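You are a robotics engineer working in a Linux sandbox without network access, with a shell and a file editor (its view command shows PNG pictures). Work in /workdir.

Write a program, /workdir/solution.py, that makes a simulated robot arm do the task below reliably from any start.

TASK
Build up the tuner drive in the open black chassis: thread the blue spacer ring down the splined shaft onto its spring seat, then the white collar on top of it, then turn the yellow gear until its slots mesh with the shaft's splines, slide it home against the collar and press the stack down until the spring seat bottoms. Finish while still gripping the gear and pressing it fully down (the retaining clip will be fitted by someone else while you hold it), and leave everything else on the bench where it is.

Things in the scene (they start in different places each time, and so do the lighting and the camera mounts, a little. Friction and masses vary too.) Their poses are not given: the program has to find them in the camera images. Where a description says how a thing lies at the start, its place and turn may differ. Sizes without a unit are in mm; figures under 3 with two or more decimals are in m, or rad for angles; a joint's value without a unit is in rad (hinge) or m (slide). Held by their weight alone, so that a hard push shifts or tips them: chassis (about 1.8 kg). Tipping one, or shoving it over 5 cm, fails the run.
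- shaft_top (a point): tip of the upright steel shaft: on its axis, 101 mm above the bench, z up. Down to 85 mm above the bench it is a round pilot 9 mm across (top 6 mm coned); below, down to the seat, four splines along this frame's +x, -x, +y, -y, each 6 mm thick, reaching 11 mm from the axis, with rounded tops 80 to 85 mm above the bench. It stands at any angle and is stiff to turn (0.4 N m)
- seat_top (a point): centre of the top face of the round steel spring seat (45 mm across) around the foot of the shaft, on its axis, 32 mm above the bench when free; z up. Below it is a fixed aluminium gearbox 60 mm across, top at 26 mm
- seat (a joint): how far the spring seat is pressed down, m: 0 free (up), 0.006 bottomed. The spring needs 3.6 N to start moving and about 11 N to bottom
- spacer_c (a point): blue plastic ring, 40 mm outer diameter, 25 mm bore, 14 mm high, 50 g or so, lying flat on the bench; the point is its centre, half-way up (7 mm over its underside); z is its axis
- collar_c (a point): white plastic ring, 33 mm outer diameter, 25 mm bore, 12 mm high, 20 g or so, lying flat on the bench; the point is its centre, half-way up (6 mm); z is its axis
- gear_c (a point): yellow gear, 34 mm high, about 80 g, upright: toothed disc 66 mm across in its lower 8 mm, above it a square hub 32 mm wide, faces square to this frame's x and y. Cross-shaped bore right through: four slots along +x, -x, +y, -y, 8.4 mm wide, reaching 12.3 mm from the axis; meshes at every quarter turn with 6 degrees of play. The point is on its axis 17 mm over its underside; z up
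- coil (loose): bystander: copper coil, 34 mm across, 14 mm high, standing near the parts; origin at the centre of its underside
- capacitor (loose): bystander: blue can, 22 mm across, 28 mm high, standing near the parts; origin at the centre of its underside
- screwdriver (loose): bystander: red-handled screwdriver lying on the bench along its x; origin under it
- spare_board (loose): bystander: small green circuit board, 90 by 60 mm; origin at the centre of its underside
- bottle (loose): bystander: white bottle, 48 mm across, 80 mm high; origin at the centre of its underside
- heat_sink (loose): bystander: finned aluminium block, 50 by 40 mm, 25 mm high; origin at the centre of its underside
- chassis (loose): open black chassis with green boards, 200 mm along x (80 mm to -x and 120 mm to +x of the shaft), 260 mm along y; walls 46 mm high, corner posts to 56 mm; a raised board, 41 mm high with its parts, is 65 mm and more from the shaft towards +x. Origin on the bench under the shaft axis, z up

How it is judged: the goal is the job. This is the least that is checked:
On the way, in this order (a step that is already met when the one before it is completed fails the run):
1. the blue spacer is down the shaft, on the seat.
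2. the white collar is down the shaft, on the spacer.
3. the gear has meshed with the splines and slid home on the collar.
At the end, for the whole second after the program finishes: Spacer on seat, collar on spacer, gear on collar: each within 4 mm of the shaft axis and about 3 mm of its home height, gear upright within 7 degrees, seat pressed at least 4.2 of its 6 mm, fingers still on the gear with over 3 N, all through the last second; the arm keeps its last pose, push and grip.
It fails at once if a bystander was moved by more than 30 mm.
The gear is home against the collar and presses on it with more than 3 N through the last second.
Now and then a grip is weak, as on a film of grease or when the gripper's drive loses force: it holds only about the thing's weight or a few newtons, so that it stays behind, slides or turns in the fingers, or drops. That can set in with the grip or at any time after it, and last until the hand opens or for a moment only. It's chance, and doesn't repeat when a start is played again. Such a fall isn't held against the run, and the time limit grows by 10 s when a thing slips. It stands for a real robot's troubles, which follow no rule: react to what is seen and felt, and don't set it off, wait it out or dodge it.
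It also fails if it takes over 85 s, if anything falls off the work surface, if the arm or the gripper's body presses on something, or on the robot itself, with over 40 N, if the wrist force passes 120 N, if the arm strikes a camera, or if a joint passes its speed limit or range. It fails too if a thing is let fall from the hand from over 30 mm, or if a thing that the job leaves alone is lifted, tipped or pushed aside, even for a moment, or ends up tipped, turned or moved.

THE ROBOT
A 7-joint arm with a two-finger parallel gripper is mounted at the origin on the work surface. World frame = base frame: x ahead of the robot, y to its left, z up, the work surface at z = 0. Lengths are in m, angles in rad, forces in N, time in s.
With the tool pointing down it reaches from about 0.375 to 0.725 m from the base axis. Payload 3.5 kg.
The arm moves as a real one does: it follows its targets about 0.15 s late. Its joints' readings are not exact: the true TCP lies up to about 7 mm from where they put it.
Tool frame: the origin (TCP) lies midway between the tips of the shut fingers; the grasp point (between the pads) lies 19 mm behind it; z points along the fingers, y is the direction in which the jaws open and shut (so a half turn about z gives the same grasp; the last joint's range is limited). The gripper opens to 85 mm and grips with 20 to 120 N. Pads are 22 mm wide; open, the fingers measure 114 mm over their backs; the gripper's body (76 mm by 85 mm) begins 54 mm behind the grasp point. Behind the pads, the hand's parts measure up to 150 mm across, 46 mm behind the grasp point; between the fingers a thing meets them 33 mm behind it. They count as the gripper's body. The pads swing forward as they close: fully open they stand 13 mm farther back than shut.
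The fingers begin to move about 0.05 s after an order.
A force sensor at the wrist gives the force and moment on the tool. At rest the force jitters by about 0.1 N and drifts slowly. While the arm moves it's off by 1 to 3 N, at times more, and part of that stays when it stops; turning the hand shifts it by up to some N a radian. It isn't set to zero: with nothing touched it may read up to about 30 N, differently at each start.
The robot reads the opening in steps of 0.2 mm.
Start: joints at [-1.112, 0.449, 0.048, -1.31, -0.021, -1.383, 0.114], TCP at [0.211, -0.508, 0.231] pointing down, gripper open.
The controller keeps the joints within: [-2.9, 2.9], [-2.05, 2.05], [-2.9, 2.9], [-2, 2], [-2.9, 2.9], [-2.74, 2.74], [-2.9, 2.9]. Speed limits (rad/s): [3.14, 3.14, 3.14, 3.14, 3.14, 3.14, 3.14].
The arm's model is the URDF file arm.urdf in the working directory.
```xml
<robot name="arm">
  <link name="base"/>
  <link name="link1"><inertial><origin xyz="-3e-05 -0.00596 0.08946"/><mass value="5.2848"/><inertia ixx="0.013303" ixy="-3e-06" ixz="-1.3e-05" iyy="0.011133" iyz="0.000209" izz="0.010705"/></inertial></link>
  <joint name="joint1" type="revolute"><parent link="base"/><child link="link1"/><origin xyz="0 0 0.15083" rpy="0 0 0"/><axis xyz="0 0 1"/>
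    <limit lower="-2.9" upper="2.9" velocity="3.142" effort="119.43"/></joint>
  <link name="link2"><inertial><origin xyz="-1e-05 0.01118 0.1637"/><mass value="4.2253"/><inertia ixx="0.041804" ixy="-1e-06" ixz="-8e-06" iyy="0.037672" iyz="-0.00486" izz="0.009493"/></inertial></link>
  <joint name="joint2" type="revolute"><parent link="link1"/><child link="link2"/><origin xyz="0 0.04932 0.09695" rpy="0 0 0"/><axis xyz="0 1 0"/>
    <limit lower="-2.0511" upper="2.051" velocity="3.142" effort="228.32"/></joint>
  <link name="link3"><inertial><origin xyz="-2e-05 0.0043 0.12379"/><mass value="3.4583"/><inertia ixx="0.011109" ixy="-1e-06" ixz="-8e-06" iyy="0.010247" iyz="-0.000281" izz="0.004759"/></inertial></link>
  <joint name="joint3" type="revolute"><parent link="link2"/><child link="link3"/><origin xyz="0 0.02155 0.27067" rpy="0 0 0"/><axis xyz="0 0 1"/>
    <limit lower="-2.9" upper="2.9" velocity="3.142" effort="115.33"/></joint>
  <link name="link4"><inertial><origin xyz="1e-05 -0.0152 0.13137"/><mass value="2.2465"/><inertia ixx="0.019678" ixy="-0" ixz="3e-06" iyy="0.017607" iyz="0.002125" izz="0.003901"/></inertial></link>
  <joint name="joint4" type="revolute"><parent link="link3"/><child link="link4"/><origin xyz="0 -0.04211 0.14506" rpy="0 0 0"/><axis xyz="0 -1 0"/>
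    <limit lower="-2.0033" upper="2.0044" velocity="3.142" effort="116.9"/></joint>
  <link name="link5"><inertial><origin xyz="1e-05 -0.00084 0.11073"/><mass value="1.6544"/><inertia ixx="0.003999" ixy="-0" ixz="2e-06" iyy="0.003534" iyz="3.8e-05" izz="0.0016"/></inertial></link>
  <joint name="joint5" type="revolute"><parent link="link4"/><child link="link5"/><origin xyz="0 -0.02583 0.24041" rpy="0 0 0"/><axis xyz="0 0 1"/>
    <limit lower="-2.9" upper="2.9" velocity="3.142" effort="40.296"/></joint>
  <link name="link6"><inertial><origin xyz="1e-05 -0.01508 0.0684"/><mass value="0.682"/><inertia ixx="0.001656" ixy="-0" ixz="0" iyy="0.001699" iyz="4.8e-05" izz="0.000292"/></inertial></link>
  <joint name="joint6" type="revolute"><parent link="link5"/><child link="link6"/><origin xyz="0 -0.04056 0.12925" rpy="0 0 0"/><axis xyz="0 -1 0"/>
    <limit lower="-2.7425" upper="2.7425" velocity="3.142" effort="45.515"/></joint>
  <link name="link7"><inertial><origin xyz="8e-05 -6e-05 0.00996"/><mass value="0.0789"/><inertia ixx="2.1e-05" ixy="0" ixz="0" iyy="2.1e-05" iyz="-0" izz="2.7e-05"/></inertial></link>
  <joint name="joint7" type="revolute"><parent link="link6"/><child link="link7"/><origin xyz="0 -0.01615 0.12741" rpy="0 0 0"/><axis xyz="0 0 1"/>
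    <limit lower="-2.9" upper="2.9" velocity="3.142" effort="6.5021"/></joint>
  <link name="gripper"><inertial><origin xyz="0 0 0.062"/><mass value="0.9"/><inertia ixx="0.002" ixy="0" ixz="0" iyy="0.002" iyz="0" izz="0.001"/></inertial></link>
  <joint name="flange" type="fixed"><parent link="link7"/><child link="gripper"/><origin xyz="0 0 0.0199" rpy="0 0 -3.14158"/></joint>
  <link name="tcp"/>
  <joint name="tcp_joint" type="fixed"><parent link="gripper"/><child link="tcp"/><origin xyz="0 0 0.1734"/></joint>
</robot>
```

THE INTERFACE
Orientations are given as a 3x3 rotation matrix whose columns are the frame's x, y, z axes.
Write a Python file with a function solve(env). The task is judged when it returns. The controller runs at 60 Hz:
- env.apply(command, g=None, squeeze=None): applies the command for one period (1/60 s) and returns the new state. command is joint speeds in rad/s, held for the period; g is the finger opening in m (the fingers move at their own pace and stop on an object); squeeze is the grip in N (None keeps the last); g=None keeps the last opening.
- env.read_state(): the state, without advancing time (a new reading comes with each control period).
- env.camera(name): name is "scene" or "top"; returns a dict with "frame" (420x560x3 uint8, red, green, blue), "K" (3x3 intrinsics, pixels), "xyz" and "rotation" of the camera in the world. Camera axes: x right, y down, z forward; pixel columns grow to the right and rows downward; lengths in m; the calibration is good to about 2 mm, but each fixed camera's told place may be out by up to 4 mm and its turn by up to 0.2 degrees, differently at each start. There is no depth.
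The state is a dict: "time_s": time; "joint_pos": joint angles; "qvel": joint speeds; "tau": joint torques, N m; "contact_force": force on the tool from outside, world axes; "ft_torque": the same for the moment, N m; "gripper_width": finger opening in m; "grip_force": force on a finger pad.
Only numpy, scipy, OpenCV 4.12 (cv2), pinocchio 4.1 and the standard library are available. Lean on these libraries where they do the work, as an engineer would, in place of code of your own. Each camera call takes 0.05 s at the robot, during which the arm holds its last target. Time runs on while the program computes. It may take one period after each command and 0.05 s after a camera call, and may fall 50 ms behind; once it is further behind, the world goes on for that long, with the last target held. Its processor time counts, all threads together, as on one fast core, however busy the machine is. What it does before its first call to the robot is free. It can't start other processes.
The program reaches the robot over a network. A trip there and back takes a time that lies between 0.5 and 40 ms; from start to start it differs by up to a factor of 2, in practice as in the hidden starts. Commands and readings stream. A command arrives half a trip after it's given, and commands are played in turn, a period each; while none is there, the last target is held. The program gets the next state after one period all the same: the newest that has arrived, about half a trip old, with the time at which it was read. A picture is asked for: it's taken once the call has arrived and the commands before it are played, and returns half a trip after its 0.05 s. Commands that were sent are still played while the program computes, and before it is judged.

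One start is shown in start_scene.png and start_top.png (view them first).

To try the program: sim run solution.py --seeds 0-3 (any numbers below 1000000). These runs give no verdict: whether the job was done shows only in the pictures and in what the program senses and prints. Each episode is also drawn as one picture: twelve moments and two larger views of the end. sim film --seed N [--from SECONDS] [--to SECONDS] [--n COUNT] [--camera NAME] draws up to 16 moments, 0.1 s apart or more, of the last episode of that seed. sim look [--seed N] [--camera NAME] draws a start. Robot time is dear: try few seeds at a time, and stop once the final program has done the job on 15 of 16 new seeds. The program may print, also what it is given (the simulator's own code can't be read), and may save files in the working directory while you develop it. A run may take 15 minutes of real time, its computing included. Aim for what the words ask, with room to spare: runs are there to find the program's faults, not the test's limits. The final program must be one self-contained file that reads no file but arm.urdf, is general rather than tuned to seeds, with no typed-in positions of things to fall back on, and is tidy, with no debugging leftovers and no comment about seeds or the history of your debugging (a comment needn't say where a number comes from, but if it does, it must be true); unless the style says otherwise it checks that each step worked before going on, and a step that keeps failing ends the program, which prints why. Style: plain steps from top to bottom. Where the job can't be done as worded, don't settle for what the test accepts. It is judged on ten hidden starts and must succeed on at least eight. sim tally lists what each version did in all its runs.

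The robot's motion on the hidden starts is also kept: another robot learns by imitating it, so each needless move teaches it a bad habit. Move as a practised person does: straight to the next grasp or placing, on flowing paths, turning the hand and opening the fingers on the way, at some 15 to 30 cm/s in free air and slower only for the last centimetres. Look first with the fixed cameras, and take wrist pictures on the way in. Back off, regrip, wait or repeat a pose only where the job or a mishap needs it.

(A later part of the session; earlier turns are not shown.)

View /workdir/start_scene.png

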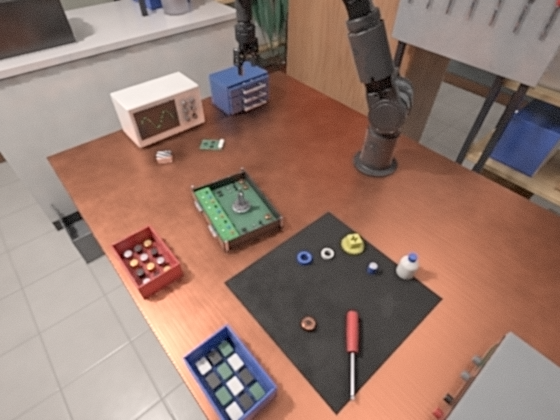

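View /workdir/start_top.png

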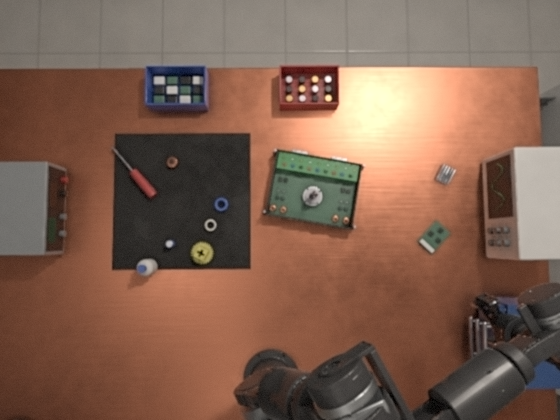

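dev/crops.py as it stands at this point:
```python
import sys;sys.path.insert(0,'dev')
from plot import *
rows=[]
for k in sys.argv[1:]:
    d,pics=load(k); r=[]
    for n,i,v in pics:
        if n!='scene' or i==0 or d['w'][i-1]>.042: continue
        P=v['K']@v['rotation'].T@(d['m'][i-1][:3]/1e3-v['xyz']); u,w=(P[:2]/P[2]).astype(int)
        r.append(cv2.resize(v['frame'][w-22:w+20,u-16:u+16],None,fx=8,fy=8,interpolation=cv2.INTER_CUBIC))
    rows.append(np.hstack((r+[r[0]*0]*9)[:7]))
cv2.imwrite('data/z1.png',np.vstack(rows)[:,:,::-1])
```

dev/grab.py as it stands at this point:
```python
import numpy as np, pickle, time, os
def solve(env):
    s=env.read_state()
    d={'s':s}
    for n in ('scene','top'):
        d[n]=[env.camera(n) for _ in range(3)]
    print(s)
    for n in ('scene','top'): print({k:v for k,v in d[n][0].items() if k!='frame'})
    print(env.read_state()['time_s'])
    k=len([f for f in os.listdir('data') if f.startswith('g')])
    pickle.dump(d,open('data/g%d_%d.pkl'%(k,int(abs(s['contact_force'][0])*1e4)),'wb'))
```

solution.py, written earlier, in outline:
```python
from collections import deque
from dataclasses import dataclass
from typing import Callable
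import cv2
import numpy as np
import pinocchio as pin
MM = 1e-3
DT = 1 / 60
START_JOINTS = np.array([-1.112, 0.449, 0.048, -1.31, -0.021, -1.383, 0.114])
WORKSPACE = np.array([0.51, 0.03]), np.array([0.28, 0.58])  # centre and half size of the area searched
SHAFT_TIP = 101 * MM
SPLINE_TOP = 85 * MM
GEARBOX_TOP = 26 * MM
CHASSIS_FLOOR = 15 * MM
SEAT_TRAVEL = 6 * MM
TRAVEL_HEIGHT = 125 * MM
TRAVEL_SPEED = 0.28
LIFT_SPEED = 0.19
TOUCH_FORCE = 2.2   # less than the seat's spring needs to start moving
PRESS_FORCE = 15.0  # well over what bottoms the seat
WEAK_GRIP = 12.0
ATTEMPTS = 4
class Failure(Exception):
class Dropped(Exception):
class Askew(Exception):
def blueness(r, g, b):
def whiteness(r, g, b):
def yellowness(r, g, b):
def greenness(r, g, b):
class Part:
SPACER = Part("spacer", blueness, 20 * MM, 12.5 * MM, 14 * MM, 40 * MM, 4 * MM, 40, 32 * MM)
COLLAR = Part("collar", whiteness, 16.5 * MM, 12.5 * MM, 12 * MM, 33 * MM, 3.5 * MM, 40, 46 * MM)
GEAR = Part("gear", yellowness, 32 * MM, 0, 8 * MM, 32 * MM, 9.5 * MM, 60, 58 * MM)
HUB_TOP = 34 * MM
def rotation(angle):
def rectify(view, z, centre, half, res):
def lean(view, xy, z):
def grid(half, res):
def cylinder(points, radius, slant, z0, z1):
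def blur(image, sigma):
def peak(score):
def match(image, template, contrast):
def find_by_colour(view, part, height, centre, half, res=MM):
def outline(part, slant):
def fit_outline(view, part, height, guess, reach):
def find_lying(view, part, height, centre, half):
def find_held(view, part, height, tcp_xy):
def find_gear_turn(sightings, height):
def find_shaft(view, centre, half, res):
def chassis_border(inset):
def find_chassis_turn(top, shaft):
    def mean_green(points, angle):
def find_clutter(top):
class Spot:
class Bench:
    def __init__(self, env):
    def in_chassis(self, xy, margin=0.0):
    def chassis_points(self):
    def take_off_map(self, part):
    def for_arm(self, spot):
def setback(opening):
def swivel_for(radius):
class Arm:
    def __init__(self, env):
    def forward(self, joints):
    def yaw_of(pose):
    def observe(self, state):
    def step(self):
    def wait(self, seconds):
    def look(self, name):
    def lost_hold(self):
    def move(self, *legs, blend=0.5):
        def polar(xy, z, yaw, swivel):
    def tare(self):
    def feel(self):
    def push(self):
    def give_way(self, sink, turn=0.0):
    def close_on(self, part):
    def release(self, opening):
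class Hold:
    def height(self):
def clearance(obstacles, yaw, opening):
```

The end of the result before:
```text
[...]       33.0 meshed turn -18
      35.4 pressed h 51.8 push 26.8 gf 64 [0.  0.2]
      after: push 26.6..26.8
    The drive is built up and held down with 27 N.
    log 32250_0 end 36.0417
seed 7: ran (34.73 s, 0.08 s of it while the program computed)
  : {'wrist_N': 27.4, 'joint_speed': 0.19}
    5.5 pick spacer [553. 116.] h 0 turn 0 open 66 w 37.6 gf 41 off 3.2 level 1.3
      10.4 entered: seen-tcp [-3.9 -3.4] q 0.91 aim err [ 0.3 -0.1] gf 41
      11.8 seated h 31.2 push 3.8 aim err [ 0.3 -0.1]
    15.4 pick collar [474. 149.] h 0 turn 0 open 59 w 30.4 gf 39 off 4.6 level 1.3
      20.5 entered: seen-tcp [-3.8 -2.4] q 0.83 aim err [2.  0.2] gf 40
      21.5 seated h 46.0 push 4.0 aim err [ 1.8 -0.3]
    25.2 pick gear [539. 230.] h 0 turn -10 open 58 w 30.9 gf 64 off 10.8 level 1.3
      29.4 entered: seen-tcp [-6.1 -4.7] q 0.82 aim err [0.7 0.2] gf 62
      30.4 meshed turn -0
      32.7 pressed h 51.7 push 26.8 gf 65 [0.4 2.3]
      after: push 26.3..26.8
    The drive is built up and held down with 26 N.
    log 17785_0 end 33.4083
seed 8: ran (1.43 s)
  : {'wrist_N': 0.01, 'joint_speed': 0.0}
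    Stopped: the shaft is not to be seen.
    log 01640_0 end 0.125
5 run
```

```bash
cd /workdir; python dev/crops.py 75536_0 13798_0 32250_0 17785_0; python dev/plot.py 75536_0 29.5 41.5; python - <<'E'
import pickle,cv2,numpy as np,sys
sys.path.insert(0,'.')
from solution import *
_,p=pickle.load(open('data/r01640_0.pkl','rb'))
T,S=p[0][2],p[1][2]
r,q=find_shaft(T,*WORKSPACE,.002);print(r,q,find_shaft(T,r,.055,.0005),find_shaft(S,r,.06,.0005))
cv2.imwrite('data/z2.png',cv2.resize(np.hstack([T['frame'],S['frame']])[:,:,::-1],None,fx=1.5,fy=1.5))
E
```

View /workdir/data/z2.png

View /workdir/data/z1.png

View /workdir/data/p.png

```text
[ 0.504 -0.206] 0.9701404571533203 (array([ 0.5035, -0.207 ]), 0.9738137722015381) (array([ 0.5235, -0.184 ]), 0.19983524084091187)
```

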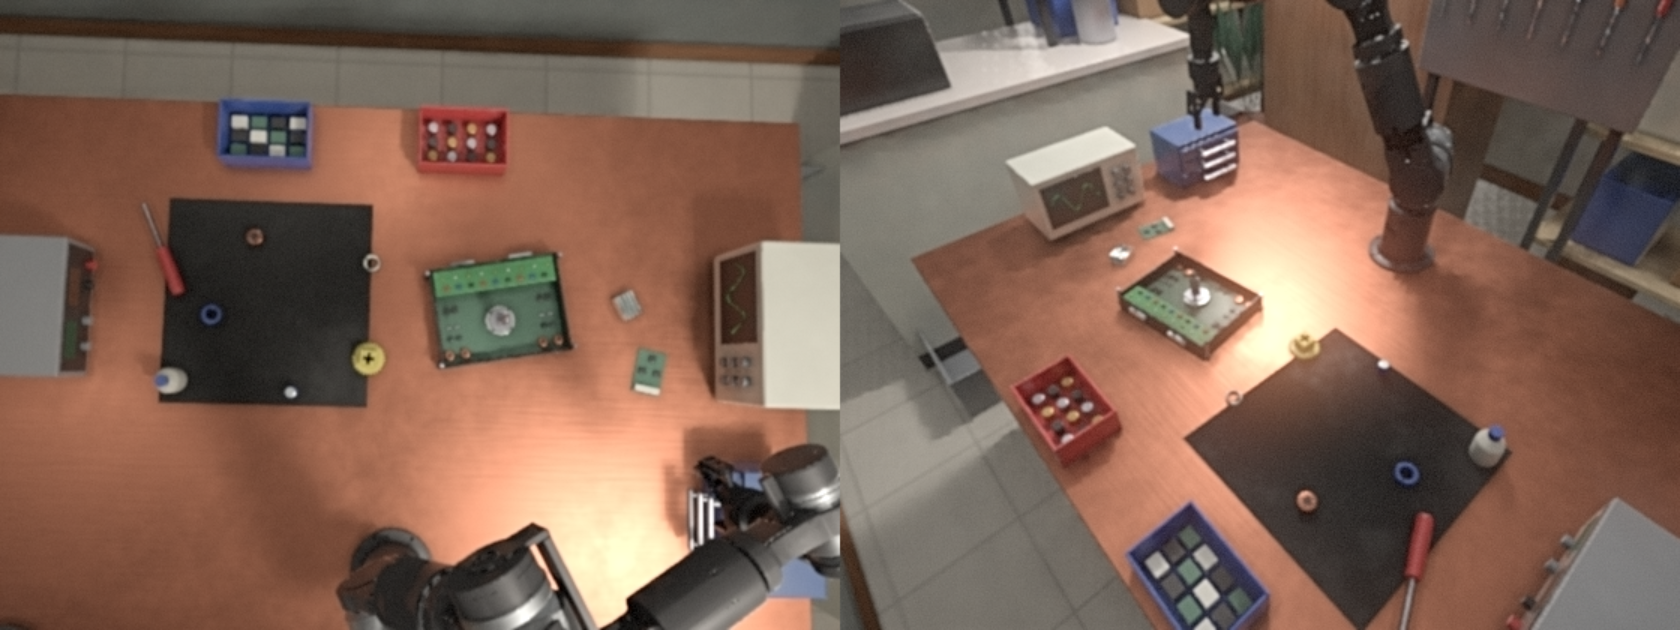

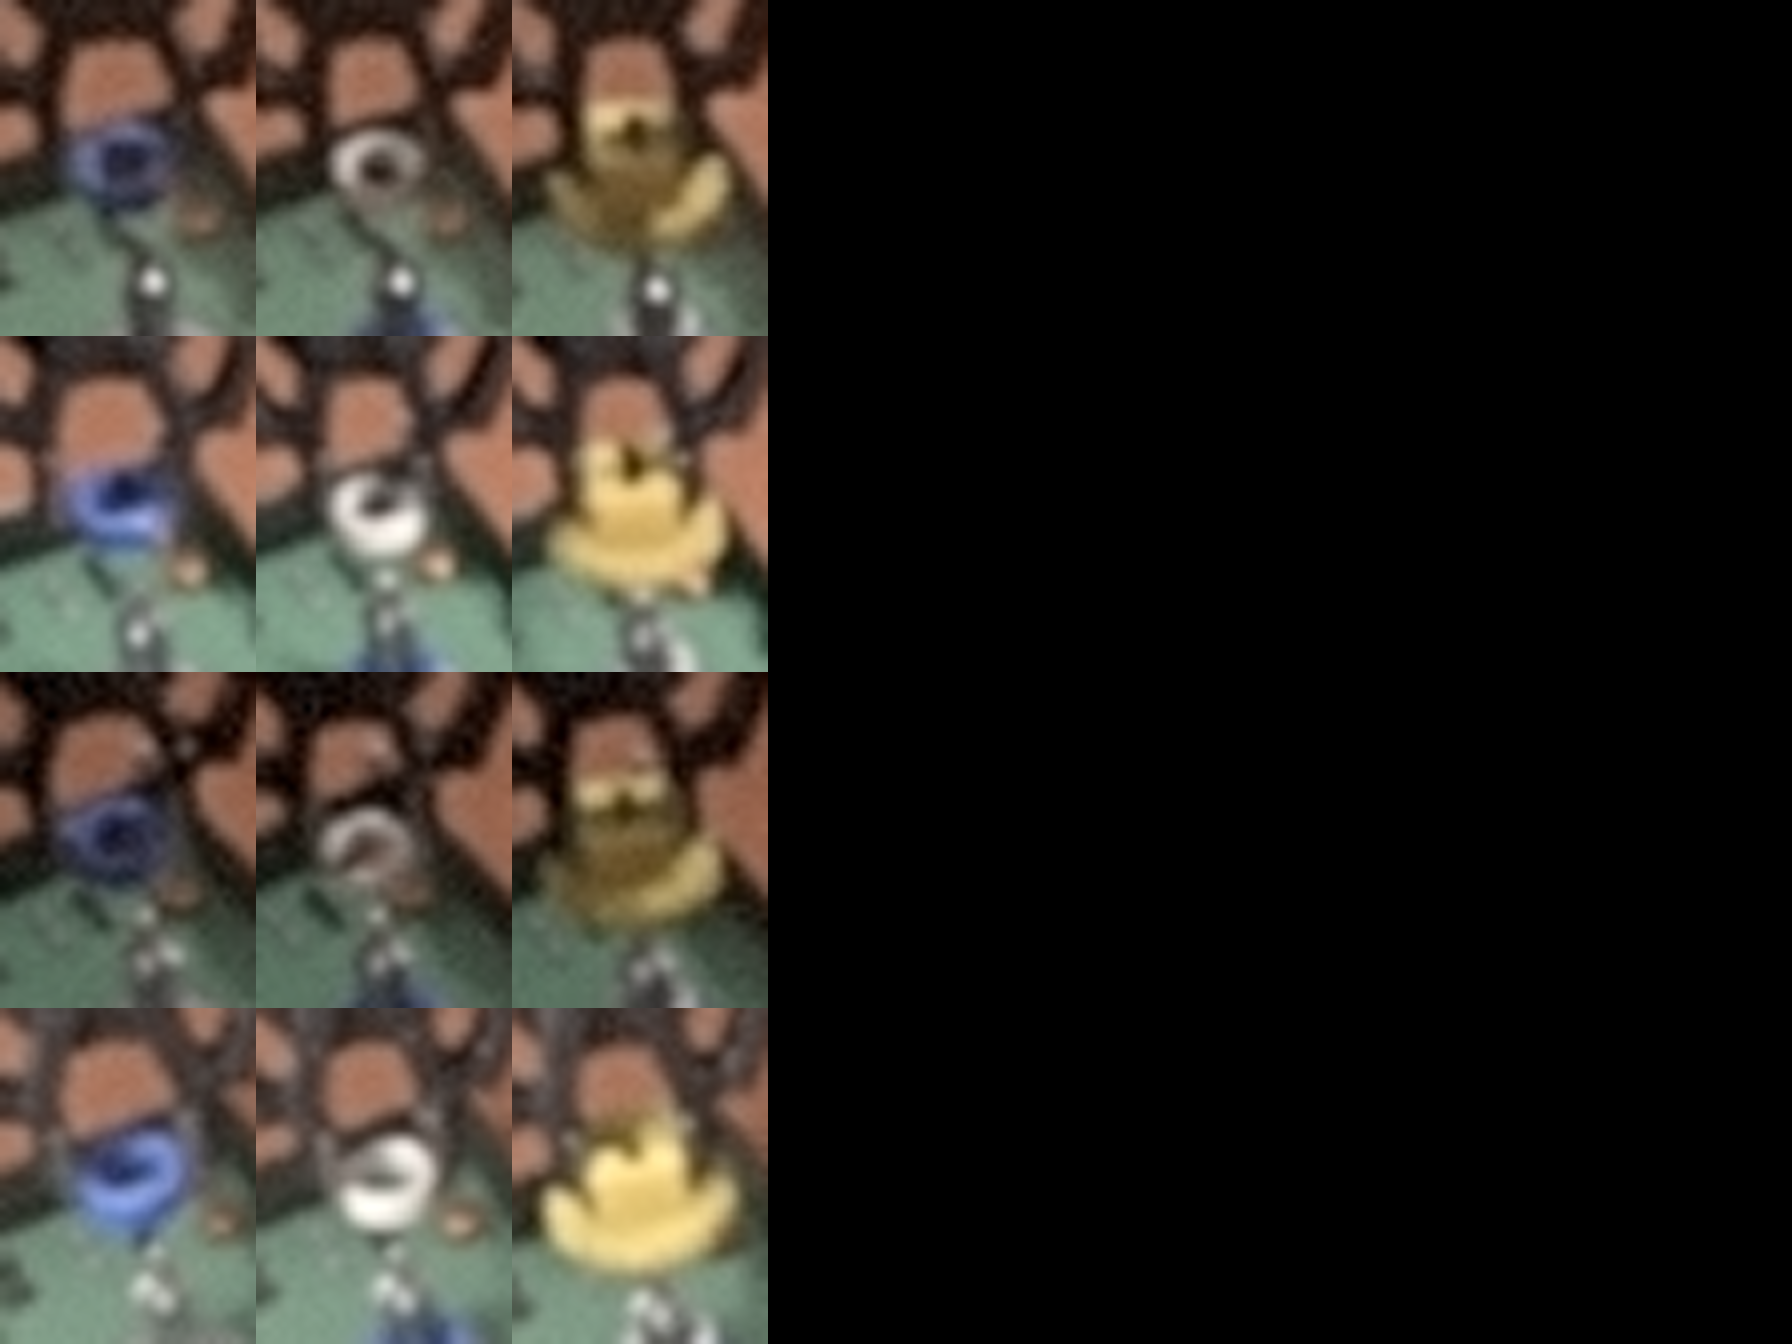

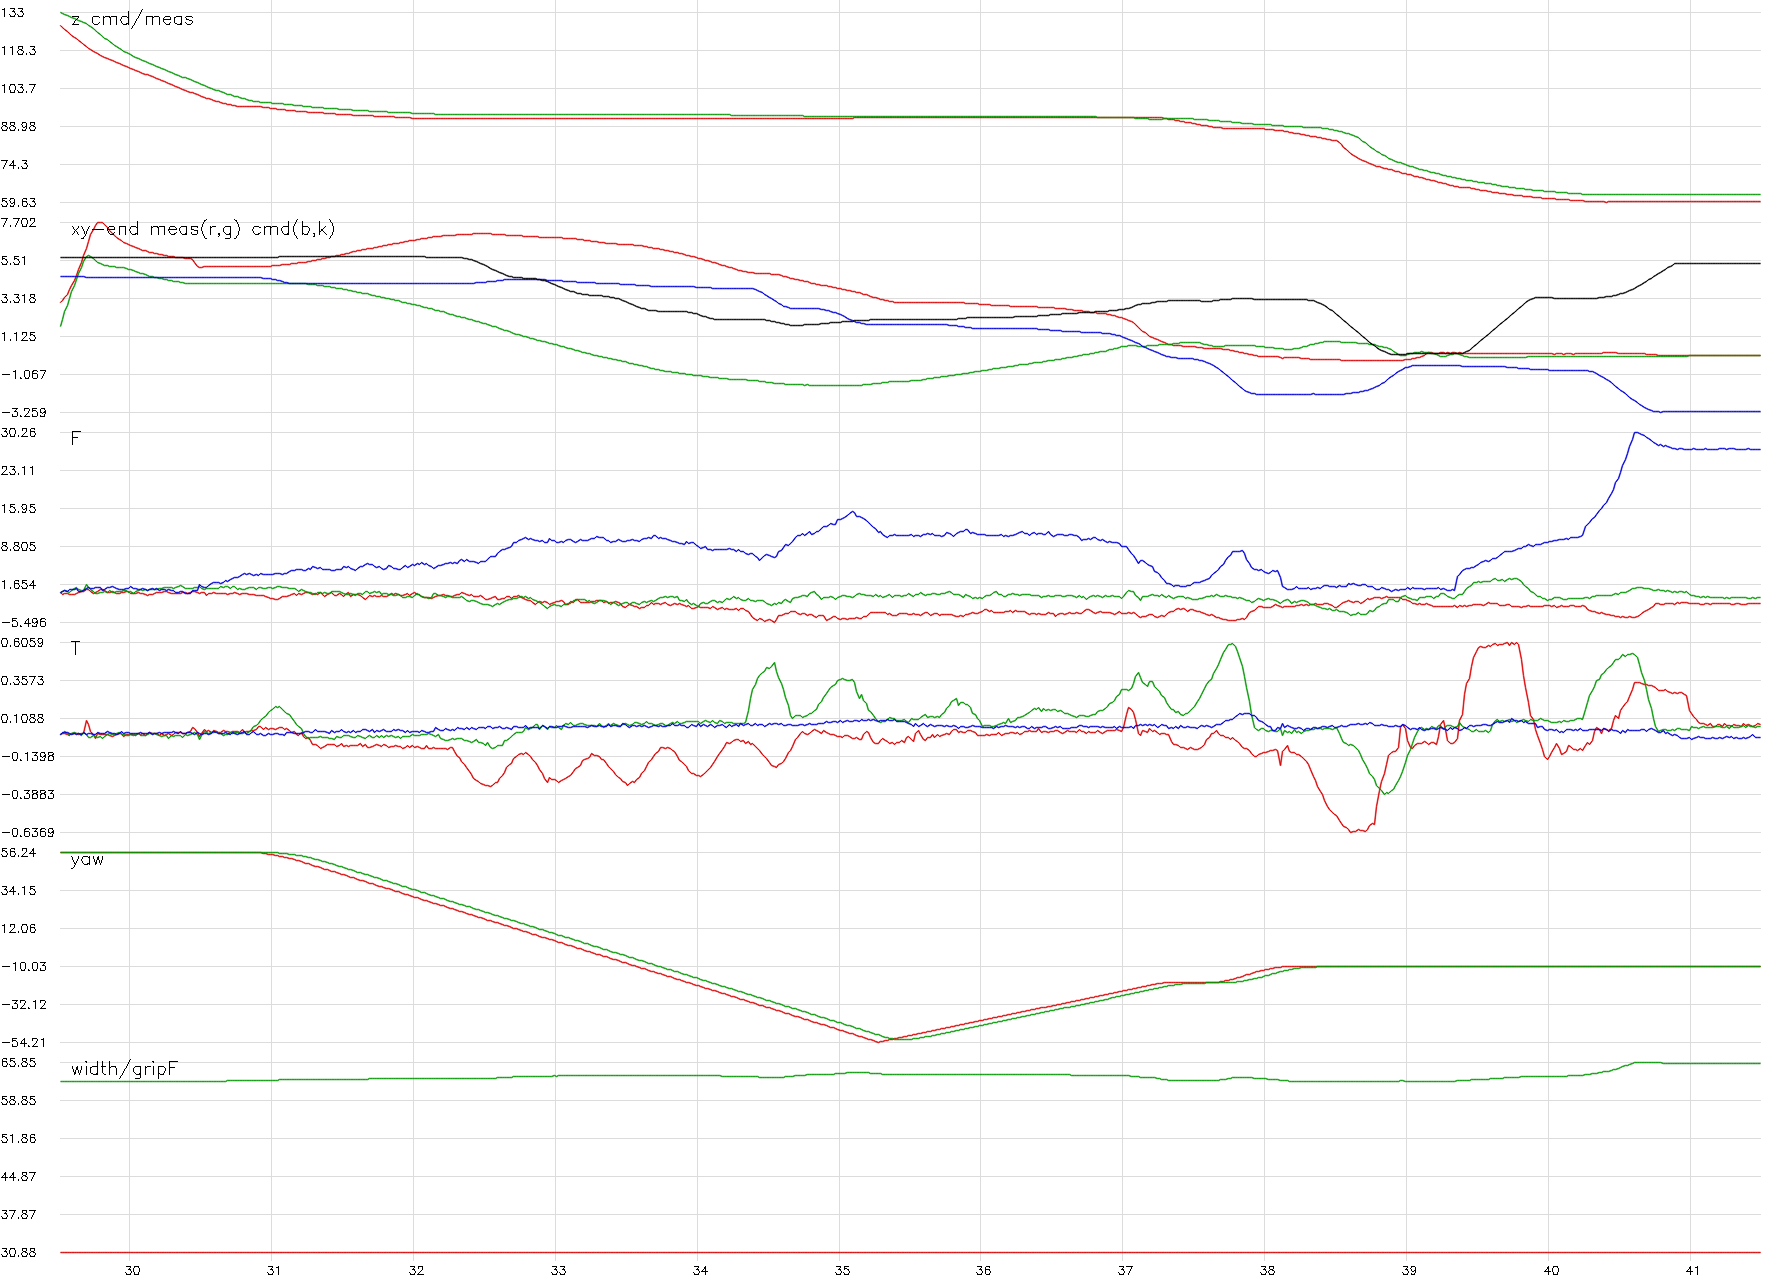

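```bash
cd /workdir; cat > dev/grab.py <<'E'
import pickle
def solve(env):
    s=env.read_state()
    d={n:[env.camera(n)] for n in ('top','scene')}
    k='%05d'%int(abs(s['contact_force'][0])*1e4%1e5); print(k)
    pickle.dump(d,open('data/g9_%s.pkl'%k,'wb'))
E
sim run dev/grab.py --seeds 9-32 | grep -E '^    [0-9]' | tr -d '\n'; python - <<'E'
import pickle,glob,cv2,sys,numpy as np
sys.path.insert(0,'.')
from solution import *
for k in ('01640_0','32250_0','17785_0'):
    _,p=pickle.load(open('data/r%s.pkl'%k,'rb')); pickle.dump({'top':[p[0][2]],'scene':[p[1][2]]},open('data/g8_%s.pkl'%k,'wb'))
A=[];B=[]
for f in sorted(glob.glob('data/g*.pkl')):
    d=pickle.load(open(f,'rb')); T,S=d['top'][0],d['scene'][0]
    r,q=find_shaft(T,*WORKSPACE,.002)
    A.append(np.hstack([rectify(v,.026,r,.06,.0008)[0] for v in (T,S)]))
    B.append(rectify(T,0,np.array([.52,.2]),np.array([.25,.36]),.002)[0])
def tile(L,n):
    L=L+[L[0]*0]*(-len(L)%n); return np.vstack([np.hstack(L[i:i+n]) for i in range(0,len(L),n)])[:,:,::-1]
cv2.imwrite('data/z1.png',tile(A,6));cv2.imwrite('data/z2.png',tile(B,5))
E
```

View /workdir/data/z1.png

View /workdir/data/z2.png

```text
    32645    21845    49475    27355    17087    40966    13647    36783    82232    35230    27378    70425    41743    26823    85449    11103    06445    35595    18425    59302    47224    15415    68036    27696
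[ WARN:0@0.472] global loadsave.cpp:1063 imwrite_ Unsupported depth image for selected encoder is fallbacked to CV_8U.
```

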